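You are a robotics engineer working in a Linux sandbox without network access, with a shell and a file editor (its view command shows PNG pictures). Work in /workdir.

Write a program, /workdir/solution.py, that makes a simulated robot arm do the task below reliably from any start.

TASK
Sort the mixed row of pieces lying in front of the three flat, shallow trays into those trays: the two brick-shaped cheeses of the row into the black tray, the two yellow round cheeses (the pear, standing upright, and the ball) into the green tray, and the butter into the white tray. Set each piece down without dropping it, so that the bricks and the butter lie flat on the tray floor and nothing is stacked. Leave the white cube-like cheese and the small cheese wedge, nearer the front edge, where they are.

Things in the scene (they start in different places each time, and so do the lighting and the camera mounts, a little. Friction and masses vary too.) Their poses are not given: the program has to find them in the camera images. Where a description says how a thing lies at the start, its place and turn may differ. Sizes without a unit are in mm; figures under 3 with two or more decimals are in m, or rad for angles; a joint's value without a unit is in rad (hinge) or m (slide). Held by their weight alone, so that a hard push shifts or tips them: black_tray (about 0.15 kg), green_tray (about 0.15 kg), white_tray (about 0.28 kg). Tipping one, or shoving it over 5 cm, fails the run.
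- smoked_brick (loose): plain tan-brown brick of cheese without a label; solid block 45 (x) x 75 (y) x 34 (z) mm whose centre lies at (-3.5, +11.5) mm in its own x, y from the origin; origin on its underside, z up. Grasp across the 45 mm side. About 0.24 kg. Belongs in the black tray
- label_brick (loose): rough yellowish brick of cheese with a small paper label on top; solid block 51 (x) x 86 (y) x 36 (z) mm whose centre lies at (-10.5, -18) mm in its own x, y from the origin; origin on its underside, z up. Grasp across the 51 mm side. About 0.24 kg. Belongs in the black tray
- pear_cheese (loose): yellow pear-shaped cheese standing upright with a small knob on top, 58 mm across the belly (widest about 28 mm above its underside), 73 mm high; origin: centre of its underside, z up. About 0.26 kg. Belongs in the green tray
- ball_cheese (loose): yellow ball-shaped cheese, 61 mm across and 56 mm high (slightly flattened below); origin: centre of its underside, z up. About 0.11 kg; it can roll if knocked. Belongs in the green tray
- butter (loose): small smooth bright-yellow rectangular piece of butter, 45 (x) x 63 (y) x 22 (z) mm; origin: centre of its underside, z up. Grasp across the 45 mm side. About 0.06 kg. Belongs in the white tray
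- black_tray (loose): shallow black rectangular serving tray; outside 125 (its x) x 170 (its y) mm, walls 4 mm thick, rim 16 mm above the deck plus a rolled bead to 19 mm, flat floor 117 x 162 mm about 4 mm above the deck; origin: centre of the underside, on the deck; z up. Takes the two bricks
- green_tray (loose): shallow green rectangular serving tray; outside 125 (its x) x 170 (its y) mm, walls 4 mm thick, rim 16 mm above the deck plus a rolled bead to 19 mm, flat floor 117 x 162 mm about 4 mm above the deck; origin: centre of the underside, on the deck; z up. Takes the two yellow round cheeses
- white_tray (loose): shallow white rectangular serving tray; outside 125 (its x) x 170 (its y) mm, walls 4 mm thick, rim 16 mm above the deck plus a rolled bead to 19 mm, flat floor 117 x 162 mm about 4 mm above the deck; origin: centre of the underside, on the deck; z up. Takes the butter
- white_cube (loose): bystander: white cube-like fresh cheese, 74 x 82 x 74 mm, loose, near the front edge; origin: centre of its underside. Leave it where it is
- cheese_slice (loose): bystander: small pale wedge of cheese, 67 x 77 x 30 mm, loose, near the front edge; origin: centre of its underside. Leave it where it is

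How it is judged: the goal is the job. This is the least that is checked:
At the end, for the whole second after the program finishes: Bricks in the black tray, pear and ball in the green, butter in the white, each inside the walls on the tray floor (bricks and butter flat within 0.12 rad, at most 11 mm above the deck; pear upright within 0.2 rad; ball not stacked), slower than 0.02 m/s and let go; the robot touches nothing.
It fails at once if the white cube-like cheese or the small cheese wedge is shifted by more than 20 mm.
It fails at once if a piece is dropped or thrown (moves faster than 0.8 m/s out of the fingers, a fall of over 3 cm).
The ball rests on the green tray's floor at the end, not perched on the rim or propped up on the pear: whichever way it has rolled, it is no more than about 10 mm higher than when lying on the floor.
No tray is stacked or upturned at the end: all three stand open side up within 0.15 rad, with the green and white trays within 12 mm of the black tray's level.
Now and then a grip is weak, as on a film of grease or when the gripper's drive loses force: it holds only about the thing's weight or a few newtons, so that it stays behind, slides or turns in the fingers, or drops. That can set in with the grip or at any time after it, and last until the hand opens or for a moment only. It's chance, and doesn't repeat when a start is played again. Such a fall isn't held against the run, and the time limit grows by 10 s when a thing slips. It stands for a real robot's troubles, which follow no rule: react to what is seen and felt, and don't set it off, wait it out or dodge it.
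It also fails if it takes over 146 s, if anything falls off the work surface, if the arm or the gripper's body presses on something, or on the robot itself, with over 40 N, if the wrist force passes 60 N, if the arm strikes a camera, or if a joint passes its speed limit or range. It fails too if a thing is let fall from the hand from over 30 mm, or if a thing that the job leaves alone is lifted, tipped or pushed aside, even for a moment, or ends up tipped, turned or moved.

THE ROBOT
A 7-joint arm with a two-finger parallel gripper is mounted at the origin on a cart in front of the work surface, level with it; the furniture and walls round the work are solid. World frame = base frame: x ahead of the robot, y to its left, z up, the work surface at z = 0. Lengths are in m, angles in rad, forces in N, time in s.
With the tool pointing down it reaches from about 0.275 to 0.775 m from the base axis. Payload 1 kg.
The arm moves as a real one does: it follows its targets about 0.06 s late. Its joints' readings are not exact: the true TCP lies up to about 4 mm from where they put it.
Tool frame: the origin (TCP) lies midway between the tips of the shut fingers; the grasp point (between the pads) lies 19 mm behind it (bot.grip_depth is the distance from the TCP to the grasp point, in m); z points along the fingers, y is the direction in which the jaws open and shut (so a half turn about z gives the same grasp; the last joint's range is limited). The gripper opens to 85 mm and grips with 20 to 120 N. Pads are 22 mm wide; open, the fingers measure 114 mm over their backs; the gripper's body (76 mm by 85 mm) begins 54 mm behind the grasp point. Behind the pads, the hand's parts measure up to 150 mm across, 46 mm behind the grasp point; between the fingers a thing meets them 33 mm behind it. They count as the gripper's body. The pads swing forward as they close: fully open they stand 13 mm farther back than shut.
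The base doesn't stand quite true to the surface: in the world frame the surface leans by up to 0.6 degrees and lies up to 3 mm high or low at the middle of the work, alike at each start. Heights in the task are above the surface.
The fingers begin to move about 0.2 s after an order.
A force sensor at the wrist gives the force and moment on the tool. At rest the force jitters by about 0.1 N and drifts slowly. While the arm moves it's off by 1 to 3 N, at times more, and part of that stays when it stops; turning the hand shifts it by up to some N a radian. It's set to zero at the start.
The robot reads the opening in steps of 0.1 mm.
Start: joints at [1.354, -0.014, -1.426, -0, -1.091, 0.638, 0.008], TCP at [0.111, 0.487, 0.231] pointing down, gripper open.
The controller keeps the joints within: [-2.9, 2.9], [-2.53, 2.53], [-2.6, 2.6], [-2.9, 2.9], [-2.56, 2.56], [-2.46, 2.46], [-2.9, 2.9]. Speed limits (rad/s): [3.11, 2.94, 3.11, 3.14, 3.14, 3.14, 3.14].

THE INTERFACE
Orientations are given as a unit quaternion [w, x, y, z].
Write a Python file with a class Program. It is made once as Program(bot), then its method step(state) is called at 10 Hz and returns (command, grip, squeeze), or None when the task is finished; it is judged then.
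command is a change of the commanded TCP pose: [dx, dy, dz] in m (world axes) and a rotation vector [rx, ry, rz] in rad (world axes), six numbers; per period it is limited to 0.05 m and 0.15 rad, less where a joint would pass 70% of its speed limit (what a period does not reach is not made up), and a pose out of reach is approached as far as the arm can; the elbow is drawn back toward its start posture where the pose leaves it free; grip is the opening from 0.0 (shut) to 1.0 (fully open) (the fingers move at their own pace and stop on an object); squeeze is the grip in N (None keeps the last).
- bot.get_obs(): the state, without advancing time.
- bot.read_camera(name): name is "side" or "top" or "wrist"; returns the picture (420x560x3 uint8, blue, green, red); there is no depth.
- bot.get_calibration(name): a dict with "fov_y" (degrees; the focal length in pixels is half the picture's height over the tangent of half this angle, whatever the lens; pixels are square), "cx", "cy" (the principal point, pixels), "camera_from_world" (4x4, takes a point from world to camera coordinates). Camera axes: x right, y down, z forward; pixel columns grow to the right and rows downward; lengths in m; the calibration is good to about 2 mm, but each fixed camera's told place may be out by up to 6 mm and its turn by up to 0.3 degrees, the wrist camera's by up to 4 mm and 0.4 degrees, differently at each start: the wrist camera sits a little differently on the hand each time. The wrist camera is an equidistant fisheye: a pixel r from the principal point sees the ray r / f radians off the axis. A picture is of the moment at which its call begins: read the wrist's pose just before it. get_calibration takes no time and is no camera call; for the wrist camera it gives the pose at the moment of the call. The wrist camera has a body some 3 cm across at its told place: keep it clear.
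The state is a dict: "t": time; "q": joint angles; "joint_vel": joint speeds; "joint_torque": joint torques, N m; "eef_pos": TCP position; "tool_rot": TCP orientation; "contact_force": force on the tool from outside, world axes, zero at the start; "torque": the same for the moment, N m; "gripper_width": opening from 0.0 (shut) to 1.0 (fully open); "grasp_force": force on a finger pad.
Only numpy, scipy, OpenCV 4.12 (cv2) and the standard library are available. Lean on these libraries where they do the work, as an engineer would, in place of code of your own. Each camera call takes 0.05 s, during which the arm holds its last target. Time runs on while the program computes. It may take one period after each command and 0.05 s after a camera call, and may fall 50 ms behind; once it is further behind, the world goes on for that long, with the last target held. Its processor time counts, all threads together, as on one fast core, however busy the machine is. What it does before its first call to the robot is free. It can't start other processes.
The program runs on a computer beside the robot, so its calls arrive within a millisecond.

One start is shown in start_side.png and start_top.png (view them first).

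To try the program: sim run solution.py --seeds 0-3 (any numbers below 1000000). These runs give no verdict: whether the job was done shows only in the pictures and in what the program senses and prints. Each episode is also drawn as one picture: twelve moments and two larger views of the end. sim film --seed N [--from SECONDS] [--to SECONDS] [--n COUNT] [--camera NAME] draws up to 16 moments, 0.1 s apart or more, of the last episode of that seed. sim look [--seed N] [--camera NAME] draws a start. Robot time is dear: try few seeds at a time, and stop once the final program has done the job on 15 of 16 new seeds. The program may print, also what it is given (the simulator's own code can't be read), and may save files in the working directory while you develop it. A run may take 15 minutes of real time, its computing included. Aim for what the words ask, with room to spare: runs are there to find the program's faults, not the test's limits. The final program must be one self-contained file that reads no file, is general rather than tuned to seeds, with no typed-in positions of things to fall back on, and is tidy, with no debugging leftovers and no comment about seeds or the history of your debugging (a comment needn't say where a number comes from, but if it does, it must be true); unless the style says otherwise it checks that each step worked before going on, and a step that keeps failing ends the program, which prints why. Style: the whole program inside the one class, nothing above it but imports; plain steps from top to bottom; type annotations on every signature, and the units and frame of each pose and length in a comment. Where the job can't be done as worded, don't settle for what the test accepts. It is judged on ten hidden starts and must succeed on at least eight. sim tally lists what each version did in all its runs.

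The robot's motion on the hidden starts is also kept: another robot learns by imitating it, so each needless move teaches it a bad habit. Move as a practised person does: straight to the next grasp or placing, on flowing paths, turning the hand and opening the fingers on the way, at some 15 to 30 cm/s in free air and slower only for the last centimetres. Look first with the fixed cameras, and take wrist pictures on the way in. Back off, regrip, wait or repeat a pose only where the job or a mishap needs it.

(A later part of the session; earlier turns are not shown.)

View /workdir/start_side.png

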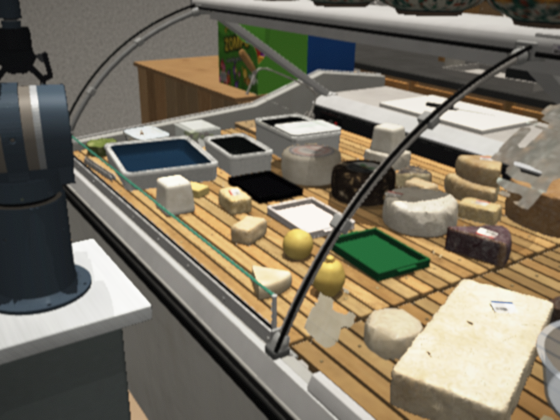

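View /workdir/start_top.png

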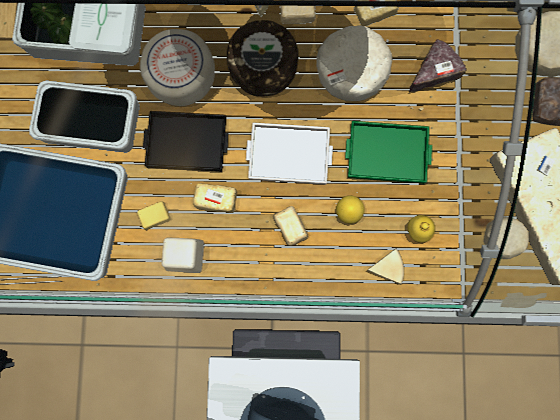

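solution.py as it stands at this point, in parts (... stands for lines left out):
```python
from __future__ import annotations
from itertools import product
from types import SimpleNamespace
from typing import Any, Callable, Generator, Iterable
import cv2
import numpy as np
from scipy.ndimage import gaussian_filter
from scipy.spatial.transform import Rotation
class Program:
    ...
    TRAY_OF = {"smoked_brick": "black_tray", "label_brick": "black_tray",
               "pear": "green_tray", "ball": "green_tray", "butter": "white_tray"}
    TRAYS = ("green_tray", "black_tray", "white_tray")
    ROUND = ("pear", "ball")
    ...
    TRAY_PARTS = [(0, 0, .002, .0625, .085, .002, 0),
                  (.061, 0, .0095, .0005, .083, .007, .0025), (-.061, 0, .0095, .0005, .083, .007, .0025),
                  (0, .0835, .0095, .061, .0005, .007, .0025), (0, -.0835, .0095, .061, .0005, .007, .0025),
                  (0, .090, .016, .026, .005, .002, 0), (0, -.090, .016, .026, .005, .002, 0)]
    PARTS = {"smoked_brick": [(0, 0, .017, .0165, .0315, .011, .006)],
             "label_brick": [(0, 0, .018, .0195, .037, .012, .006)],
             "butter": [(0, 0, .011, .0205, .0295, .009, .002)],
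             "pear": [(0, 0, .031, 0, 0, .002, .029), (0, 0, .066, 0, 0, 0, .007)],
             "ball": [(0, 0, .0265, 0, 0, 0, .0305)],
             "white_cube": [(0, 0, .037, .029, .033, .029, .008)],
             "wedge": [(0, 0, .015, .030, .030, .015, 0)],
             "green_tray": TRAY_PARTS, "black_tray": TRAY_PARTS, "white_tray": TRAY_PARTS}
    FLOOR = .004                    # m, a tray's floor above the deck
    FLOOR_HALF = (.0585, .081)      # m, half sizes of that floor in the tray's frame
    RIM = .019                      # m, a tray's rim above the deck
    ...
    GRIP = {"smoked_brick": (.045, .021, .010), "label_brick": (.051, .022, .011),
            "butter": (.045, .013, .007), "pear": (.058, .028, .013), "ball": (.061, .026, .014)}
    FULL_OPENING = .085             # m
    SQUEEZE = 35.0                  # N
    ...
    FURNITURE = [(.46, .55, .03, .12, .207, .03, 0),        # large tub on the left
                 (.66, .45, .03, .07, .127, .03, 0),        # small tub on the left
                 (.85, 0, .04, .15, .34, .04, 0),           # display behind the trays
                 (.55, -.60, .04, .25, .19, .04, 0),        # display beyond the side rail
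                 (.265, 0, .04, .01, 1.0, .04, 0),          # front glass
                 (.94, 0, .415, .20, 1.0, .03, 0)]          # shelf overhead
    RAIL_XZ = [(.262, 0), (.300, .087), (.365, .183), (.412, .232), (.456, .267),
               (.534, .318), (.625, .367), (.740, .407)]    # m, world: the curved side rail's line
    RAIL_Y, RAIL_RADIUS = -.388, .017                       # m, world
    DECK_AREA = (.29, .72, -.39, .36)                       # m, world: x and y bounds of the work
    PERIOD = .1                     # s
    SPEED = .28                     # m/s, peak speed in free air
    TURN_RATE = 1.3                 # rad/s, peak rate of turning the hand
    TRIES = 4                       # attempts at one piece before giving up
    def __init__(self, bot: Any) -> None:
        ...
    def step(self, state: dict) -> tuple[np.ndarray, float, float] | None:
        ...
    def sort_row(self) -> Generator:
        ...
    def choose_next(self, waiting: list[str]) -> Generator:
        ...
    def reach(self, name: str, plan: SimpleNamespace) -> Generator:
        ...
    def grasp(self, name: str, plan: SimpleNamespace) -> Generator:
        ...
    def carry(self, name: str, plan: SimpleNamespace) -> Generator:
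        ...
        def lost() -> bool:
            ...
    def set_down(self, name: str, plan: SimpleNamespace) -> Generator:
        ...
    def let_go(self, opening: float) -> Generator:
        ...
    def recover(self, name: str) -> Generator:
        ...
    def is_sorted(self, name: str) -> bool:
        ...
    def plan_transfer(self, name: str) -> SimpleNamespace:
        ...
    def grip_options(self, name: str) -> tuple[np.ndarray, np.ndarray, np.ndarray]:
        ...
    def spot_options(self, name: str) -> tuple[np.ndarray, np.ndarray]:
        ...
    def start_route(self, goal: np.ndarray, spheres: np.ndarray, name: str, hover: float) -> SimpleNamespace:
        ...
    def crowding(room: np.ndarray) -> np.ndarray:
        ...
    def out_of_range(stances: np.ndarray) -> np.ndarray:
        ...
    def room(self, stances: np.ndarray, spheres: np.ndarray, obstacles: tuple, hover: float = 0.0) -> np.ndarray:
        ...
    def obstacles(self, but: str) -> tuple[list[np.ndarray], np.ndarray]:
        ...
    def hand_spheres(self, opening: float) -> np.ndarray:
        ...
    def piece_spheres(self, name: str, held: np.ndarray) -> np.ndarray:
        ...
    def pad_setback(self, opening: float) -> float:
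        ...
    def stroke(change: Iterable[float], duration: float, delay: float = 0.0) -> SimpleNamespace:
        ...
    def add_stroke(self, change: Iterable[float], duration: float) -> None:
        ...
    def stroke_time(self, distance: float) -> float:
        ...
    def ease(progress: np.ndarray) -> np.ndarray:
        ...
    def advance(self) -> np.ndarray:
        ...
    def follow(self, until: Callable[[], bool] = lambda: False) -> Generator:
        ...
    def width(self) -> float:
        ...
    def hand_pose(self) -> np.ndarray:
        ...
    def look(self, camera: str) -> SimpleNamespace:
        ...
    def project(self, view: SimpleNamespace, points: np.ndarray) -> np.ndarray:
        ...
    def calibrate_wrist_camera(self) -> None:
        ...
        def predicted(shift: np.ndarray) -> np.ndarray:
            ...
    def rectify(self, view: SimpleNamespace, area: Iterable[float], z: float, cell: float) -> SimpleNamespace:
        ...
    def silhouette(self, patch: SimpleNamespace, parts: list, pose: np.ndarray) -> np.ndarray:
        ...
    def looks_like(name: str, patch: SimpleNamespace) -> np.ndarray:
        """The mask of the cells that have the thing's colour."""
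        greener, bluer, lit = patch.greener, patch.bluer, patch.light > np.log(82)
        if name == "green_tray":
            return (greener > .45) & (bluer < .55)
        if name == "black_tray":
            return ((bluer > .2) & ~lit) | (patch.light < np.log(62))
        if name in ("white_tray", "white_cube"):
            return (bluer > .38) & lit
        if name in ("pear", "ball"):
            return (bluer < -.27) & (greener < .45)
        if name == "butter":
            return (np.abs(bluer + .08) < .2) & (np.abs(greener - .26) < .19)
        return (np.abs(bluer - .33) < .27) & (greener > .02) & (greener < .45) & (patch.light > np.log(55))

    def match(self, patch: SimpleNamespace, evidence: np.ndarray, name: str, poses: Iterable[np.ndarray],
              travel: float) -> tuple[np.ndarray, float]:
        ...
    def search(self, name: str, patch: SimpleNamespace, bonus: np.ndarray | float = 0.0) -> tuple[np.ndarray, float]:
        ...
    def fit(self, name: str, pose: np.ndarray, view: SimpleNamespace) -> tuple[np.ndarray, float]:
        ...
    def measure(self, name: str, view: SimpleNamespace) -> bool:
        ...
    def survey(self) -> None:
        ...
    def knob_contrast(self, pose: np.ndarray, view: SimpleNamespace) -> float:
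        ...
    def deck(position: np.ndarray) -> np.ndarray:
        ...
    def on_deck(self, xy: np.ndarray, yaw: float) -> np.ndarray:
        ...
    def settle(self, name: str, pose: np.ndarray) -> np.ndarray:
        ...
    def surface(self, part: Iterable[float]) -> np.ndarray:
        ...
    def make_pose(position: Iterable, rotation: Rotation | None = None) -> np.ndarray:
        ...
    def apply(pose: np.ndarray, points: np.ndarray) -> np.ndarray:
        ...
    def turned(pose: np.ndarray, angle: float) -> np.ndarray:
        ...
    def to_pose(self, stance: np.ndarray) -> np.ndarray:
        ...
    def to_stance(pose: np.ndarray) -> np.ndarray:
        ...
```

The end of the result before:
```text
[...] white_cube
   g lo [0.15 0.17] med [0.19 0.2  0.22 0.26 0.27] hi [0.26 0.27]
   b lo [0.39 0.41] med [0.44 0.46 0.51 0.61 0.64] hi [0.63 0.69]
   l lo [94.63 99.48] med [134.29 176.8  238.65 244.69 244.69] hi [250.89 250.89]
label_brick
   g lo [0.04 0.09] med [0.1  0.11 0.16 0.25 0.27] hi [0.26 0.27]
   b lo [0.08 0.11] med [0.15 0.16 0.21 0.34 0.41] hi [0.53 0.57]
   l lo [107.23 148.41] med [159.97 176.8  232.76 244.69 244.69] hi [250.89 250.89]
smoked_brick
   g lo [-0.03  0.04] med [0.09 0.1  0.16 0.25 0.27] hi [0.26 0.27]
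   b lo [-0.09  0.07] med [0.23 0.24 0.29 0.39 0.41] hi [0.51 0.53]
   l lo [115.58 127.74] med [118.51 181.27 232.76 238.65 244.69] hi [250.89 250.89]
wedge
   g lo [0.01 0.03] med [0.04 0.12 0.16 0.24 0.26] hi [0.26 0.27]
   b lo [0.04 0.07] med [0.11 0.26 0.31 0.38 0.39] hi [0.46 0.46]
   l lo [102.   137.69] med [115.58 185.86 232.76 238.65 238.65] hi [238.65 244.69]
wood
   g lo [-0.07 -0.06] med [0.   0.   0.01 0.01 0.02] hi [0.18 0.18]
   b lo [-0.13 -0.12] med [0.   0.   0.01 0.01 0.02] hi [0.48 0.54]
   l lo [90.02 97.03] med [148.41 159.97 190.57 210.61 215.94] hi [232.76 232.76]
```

```bash
cd /workdir; sed -i 's/(np.abs(bluer + .08) < .2) & (np.abs(greener - .26) < .19)/(np.abs(bluer + .04) < .17) \& (greener > .08) \& (greener < .45)/; s/(bluer < -.27)/(bluer < -.2)/; s/(np.abs(bluer - .33) < .27)/(np.abs(bluer - .35) < .25)/' solution.py; OMP_NUM_THREADS=1 python3 off.py | tail -64
```

View /workdir/m0.png

View /workdir/m1.png

```text
0 0.73 [1.38 1.39 1.32 1.44 1.48 1.39 1.34 1.61 1.31 1.06] [0.97 0.96 0.97 0.92 0.83 1.   0.99 0.98 0.89] [0.087 0.001]
1 0.74 [1.36 1.41 1.39 1.43 1.43 1.4  1.36 1.69 1.22 1.08] [0.99 0.98 0.98 0.8  0.89 0.99 0.99 0.97 0.88] [0.086 0.001]
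2 0.72 [1.43 1.39 1.39 1.46 1.41 1.35 1.37 1.65 1.22 1.03] [0.98 0.95 0.97 0.86 0.88 0.99 0.99 0.95 0.86] [0.097 0.001]
3 0.70 [1.37 1.36 1.22 1.45 1.42 1.4  1.3  1.59 1.23 1.04] [0.98 0.96 0.95 0.87 0.89 0.99 0.99 0.98 0.86] [0.088 0.001]
4 0.72 [1.4  1.38 1.39 1.41 1.38 1.28 1.23 1.56 1.29 1.06] [0.97 0.95 0.98 0.89 0.9  0.99 0.99 0.95 0.83] [0.098 0.   ]
5 0.69 [1.39 1.42 1.32 1.42 1.42 1.37 1.34 1.57 1.3  1.09] [0.97 0.94 0.95 0.91 0.92 0.99 0.99 0.89 0.83] [0.105 0.   ]
6 0.69 [1.38 1.42 1.31 1.42 1.39 1.34 1.3  1.66 1.24 1.09] [0.97 0.96 0.98 0.91 0.89 0.99 0.99 0.96 0.84] [0.093 0.001]
7 0.70 [1.36 1.38 1.32 1.43 1.44 1.44 1.26 1.68 1.19 1.09] [0.98 0.96 0.96 0.82 0.9  0.99 0.99 0.96 0.87] [0.096 0.   ]
8 0.68 [1.42 1.38 1.22 1.45 1.43 1.31 1.27 1.43 1.22 1.01] [0.98 0.95 0.96 0.85 0.92 0.99 0.99 0.9  0.83] [0.088 0.   ]
9 0.69 [1.36 1.37 1.36 1.37 1.48 1.36 1.31 1.66 1.25 1.03] [0.98 0.94 0.95 0.84 0.9  0.99 0.99 0.98 0.84] [0.077 0.001]
10 0.70 [1.35 1.39 1.32 1.42 1.42 1.36 1.24 1.49 1.21 1.07] [0.98 0.95 0.95 0.86 0.87 0.99 0.99 0.97 0.9 ] [0.087 0.   ]
11 0.70 [1.36 1.38 1.36 1.37 1.4  1.4  1.35 1.64 1.06 1.03] [0.98 0.95 0.97 0.41 0.8  0.99 1.   0.97 0.87] [0.083 0.002]
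12 0.69 [1.37 1.36 1.26 1.41 1.42 1.37 1.31 1.6  1.35 1.06] [0.97 0.96 0.98 0.9  0.89 0.99 0.99 0.96 0.87] [0.09 0.  ]
13 0.73 [1.38 1.36 1.31 1.43 1.43 1.43 1.35 1.68 1.1  1.13] [0.97 0.96 0.97 0.8  0.87 0.99 0.99 0.98 0.85] [0.1 0. ]
14 0.72 [1.39 1.39 1.31 1.41 1.38 1.35 1.39 1.55 1.23 1.1 ] [0.98 0.96 0.97 0.79 0.81 0.99 0.99 0.98 0.87] [0.082 0.001]
15 0.73 [1.4  1.39 1.31 1.31 1.38 1.37 1.32 1.62 1.23 1.07] [0.97 0.95 0.96 0.83 0.83 0.99 0.99 0.94 0.78] [0.092 0.   ]
16 0.72 [1.35 1.38 1.33 1.43 1.37 1.27 1.24 1.68 1.32 1.06] [0.98 0.93 0.93 0.85 0.88 0.99 0.99 0.95 0.91] [0.089 0.   ]
17 0.71 [1.39 1.42 1.35 1.46 1.44 1.43 1.39 1.77 1.21 1.14] [0.97 0.93 0.97 0.82 0.93 0.99 0.99 0.97 0.86] [0.078 0.001]
18 0.69 [1.37 1.41 1.36 1.31 1.46 1.41 1.3  1.65 1.26 1.04] [0.98 0.96 0.95 0.9  0.9  0.99 0.99 0.97 0.86] [0.09  0.001]
19 0.72 [1.41 1.37 1.35 1.42 1.49 1.42 1.27 1.67 1.18 1.01] [0.98 0.96 0.96 0.81 0.91 0.99 0.99 0.96 0.92] [0.098 0.   ]
20 0.76 [1.4  1.39 1.35 1.42 1.44 1.43 1.36 1.63 1.27 1.07] [0.98 0.93 0.96 0.89 0.88 0.99 0.99 0.98 0.92] [0.091 0.001]
21 0.78 [1.41 1.42 1.38 1.45 1.41 1.33 1.28 1.6  1.21 1.09] [0.99 0.95 0.97 0.83 0.88 0.99 0.99 0.95 0.87] [0.096 0.   ]
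22 0.78 [1.35 1.44 1.33 1.42 1.45 1.44 1.33 1.59 1.33 1.06] [0.98 0.92 0.96 0.89 0.86 0.99 0.99 0.99 0.94] [0.085 0.   ]
23 0.80 [1.39 1.41 1.34 1.45 1.42 1.35 1.3  1.64 1.16 1.03] [0.97 0.94 0.95 0.84 0.88 0.99 0.99 0.98 0.87] [0.095 0.001]
24 0.74 [1.36 1.37 1.39 1.41 1.44 1.41 1.26 1.6  1.3  1.08] [0.97 0.96 0.97 0.88 0.85 0.99 0.99 0.98 0.89] [0.114 0.   ]
25 0.73 [1.41 1.4  1.38 1.4  1.42 1.36 1.35 1.72 1.2  1.01] [0.99 0.94 0.98 0.84 0.91 0.99 0.99 0.97 0.89] [0.09 0.  ]
26 0.76 [1.4  1.43 1.22 1.46 1.44 1.41 1.3  1.67 1.17 1.1 ] [0.98 0.92 0.97 0.41 0.9  0.99 0.99 0.98 0.89] [0.087 0.   ]
27 0.81 [1.38 1.41 1.37 1.45 1.45 1.44 1.34 1.68 1.16 1.12] [0.97 0.95 0.96 0.81 0.91 0.99 0.99 0.98 0.85] [0.072 0.001]
28 0.74 [1.37 1.39 1.33 1.46 1.47 1.42 1.31 1.73 1.23 1.04] [0.98 0.95 0.96 0.87 0.91 0.99 0.99 0.98 0.89] [0.098 0.001]
29 0.76 [1.37 1.4  1.38 1.31 1.33 1.38 1.28 1.67 1.19 1.09] [0.98 0.95 0.97 0.82 0.88 0.99 0.99 0.94 0.9 ] [0.078 0.   ]
30 0.75 [1.41 1.4  1.34 1.45 1.46 1.33 1.33 1.57 1.22 1.04] [0.98 0.97 0.98 0.89 0.91 0.99 0.99 0.97 0.9 ] [0.099 0.001]
31 0.75 [1.42 1.38 1.3  1.45 1.44 1.4  1.32 1.71 1.24 1.04] [0.98 0.96 0.97 0.89 0.89 0.99 0.99 0.95 0.92] [0.094 0.   ]
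32 0.75 [1.41 1.25 1.26 1.27 1.34 1.4  1.28 1.59 1.23 1.08] [0.99 0.91 0.97 0.86 0.87 0.99 0.99 0.94 0.87] [0.101 0.001]
33 0.79 [1.36 1.36 1.37 1.45 1.44 1.38 1.32 1.73 1.11 1.02] [0.97 0.96 0.97 0.81 0.93 0.99 0.99 0.99 0.84] [0.081 0.   ]
34 0.76 [1.36 1.34 1.29 1.42 1.44 1.4  1.32 1.77 1.12 1.03] [0.98 0.96 0.97 0.82 0.9  0.99 0.99 0.97 0.82] [0.097 0.   ]
35 0.76 [1.37 1.36 1.32 1.43 1.47 1.41 1.42 1.72 1.24 1.1 ] [0.98 0.96 0.96 0.8  0.89 0.99 0.99 0.98 0.92] [0.079 0.001]
36 0.79 [1.39 1.4  1.4  1.4  1.44 1.39 1.34 1.74 1.18 1.04] [0.98 0.97 0.98 0.86 0.93 0.99 0.99 0.95 0.8 ] [0.092 0.002]
37 0.76 [1.41 1.4  1.32 1.39 1.44 1.42 1.33 1.55 1.12 0.99] [0.98 0.98 0.95 0.71 0.84 0.99 1.   0.96 0.94] [0.079 0.001]
38 0.78 [1.36 1.36 1.35 1.43 0.93 1.38 1.31 1.5  1.34 0.99] [0.98 0.95 0.97 0.89 0.82 0.99 0.99 0.97 0.93] [0.08  0.002]
39 0.76 [1.36 1.33 1.33 1.42 1.42 1.43 1.32 1.67 1.18 1.11] [0.98 0.97 0.97 0.78 0.84 0.99 0.99 0.98 0.83] [0.084 0.001]
40 0.67 [1.42 1.4  1.23 1.45 1.43 1.38 1.32 1.69 1.19 1.13] [0.98 0.96 0.97 0.4  0.87 0.99 0.99 0.97 0.89] [0.099 0.001]
41 0.68 [1.36 1.36 1.28 1.35 1.34 1.35 1.29 1.71 1.25 1.  ] [0.98 0.95 0.94 0.83 0.93 0.99 0.99 0.95 0.85] [0.103 0.   ]
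42 0.69 [1.38 1.35 1.26 1.45 1.43 1.42 1.36 1.74 1.2  1.08] [0.97 0.97 0.98 0.82 0.93 0.99 0.99 0.99 0.86] [0.098 0.002]
43 0.70 [1.38 1.36 1.31 1.37 1.43 1.39 1.35 1.65 1.18 1.04] [0.98 0.95 0.96 0.77 0.84 0.99 0.99 0.96 0.83] [0.078 0.001]
44 0.69 [1.34 1.42 1.38 1.44 1.42 1.4  1.31 1.76 1.22 1.08] [0.99 0.94 0.96 0.81 0.9  0.99 0.99 0.98 0.88] [0.106 0.   ]
45 0.68 [1.4  1.34 1.35 1.44 1.46 1.43 1.35 1.58 1.25 1.07] [0.97 0.96 0.97 0.88 0.8  0.99 0.99 0.98 0.87] [0.094 0.   ]
46 0.69 [1.43 1.37 1.33 1.4  1.4  1.37 1.37 1.57 1.16 1.03] [0.99 0.98 0.97 0.83 0.79 0.99 0.99 0.98 0.89] [0.115 0.   ]
47 0.69 [1.43 1.34 1.36 1.4  1.4  1.36 1.37 1.55 1.18 1.06] [0.99 0.96 0.95 0.83 0.85 0.99 0.99 0.97 0.88] [0.116 0.001]
48 0.71 [1.33 1.36 1.3  1.45 1.46 1.35 1.37 1.41 1.28 1.04] [0.98 0.96 0.97 0.85 0.87 0.99 0.99 0.97 0.84] [0.089 0.   ]
49 0.72 [1.35 1.42 1.38 1.44 1.23 1.42 1.31 1.65 1.32 1.  ] [0.99 0.96 0.93 0.9  0.89 0.99 0.99 0.98 0.87] [0.079 0.001]
50 0.69 [1.4  1.39 1.27 1.42 1.37 1.41 1.25 1.62 1.31 1.03] [0.97 0.94 0.96 0.88 0.91 0.99 0.99 0.98 0.85] [0.09 0.  ]
51 0.70 [1.43 1.38 1.3  1.42 0.93 1.37 1.3  1.68 1.27 1.11] [0.99 0.95 0.91 0.93 0.91 0.99 0.99 0.98 0.88] [0.099 0.   ]
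52 0.65 [1.36 1.4  1.31 1.3  1.45 1.36 1.25 1.69 1.24 1.07] [0.98 0.96 0.97 0.84 0.88 0.99 0.99 0.97 0.87] [0.093 0.   ]
53 0.68 [1.42 1.41 1.26 1.45 1.47 1.42 1.24 1.64 1.2  1.13] [0.97 0.95 0.97 0.87 0.92 0.99 0.99 0.96 0.91] [0.074 0.   ]
54 0.67 [1.37 1.39 1.35 1.32 1.19 1.37 1.35 1.61 1.29 1.04] [0.98 0.95 0.97 0.91 0.93 0.99 0.99 0.97 0.9 ] [0.072 0.001]
55 0.75 [1.37 1.4  1.33 1.39 1.47 1.33 1.31 1.75 1.23 1.05] [0.98 0.96 0.97 0.88 0.91 0.99 0.99 0.98 0.86] [0.084 0.   ]
56 0.73 [1.35 1.35 1.37 1.44 1.43 1.45 1.35 1.55 1.06 1.04] [0.98 0.96 0.98 0.39 0.81 0.99 0.99 0.98 0.88] [0.072 0.   ]
57 0.74 [1.37 1.34 1.4  1.47 1.47 1.42 1.34 1.63 1.26 1.03] [0.98 0.97 0.95 0.9  0.85 0.99 0.99 0.98 0.87] [0.08  0.001]
58 0.74 [1.37 1.42 1.16 1.44 1.46 1.44 1.4  1.59 1.22 1.11] [0.98 0.97 0.96 0.83 0.91 0.99 0.99 0.98 0.89] [0.088 0.   ]
59 0.80 [1.37 1.41 1.23 1.37 1.37 1.4  1.38 1.49 1.24 1.06] [0.98 0.96 0.96 0.84 0.82 0.99 0.99 0.97 0.87] [0.074 0.003]
60 0.77 [1.35 1.38 1.38 1.37 1.41 1.31 1.34 1.65 1.17 1.13] [0.98 0.94 0.97 0.86 0.93 0.99 0.99 0.96 0.88] [0.095 0.001]
61 0.79 [1.38 1.34 1.25 1.43 1.49 1.42 1.27 1.73 1.31 1.02] [0.98 0.96 0.96 0.89 0.94 0.99 0.99 0.98 0.88] [0.099 0.001]
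62 0.75 [1.41 1.38 1.36 1.41 1.44 1.42 1.34 1.6  1.22 1.02] [0.97 0.94 0.92 0.85 0.89 0.99 0.99 0.97 0.87] [0.089 0.   ]
63 0.76 [1.41 1.4  1.29 1.44 1.46 1.44 1.32 1.43 1.26 1.07] [0.97 0.98 0.97 0.86 0.82 0.99 0.99 0.98 0.91] [0.105 0.   ]
```

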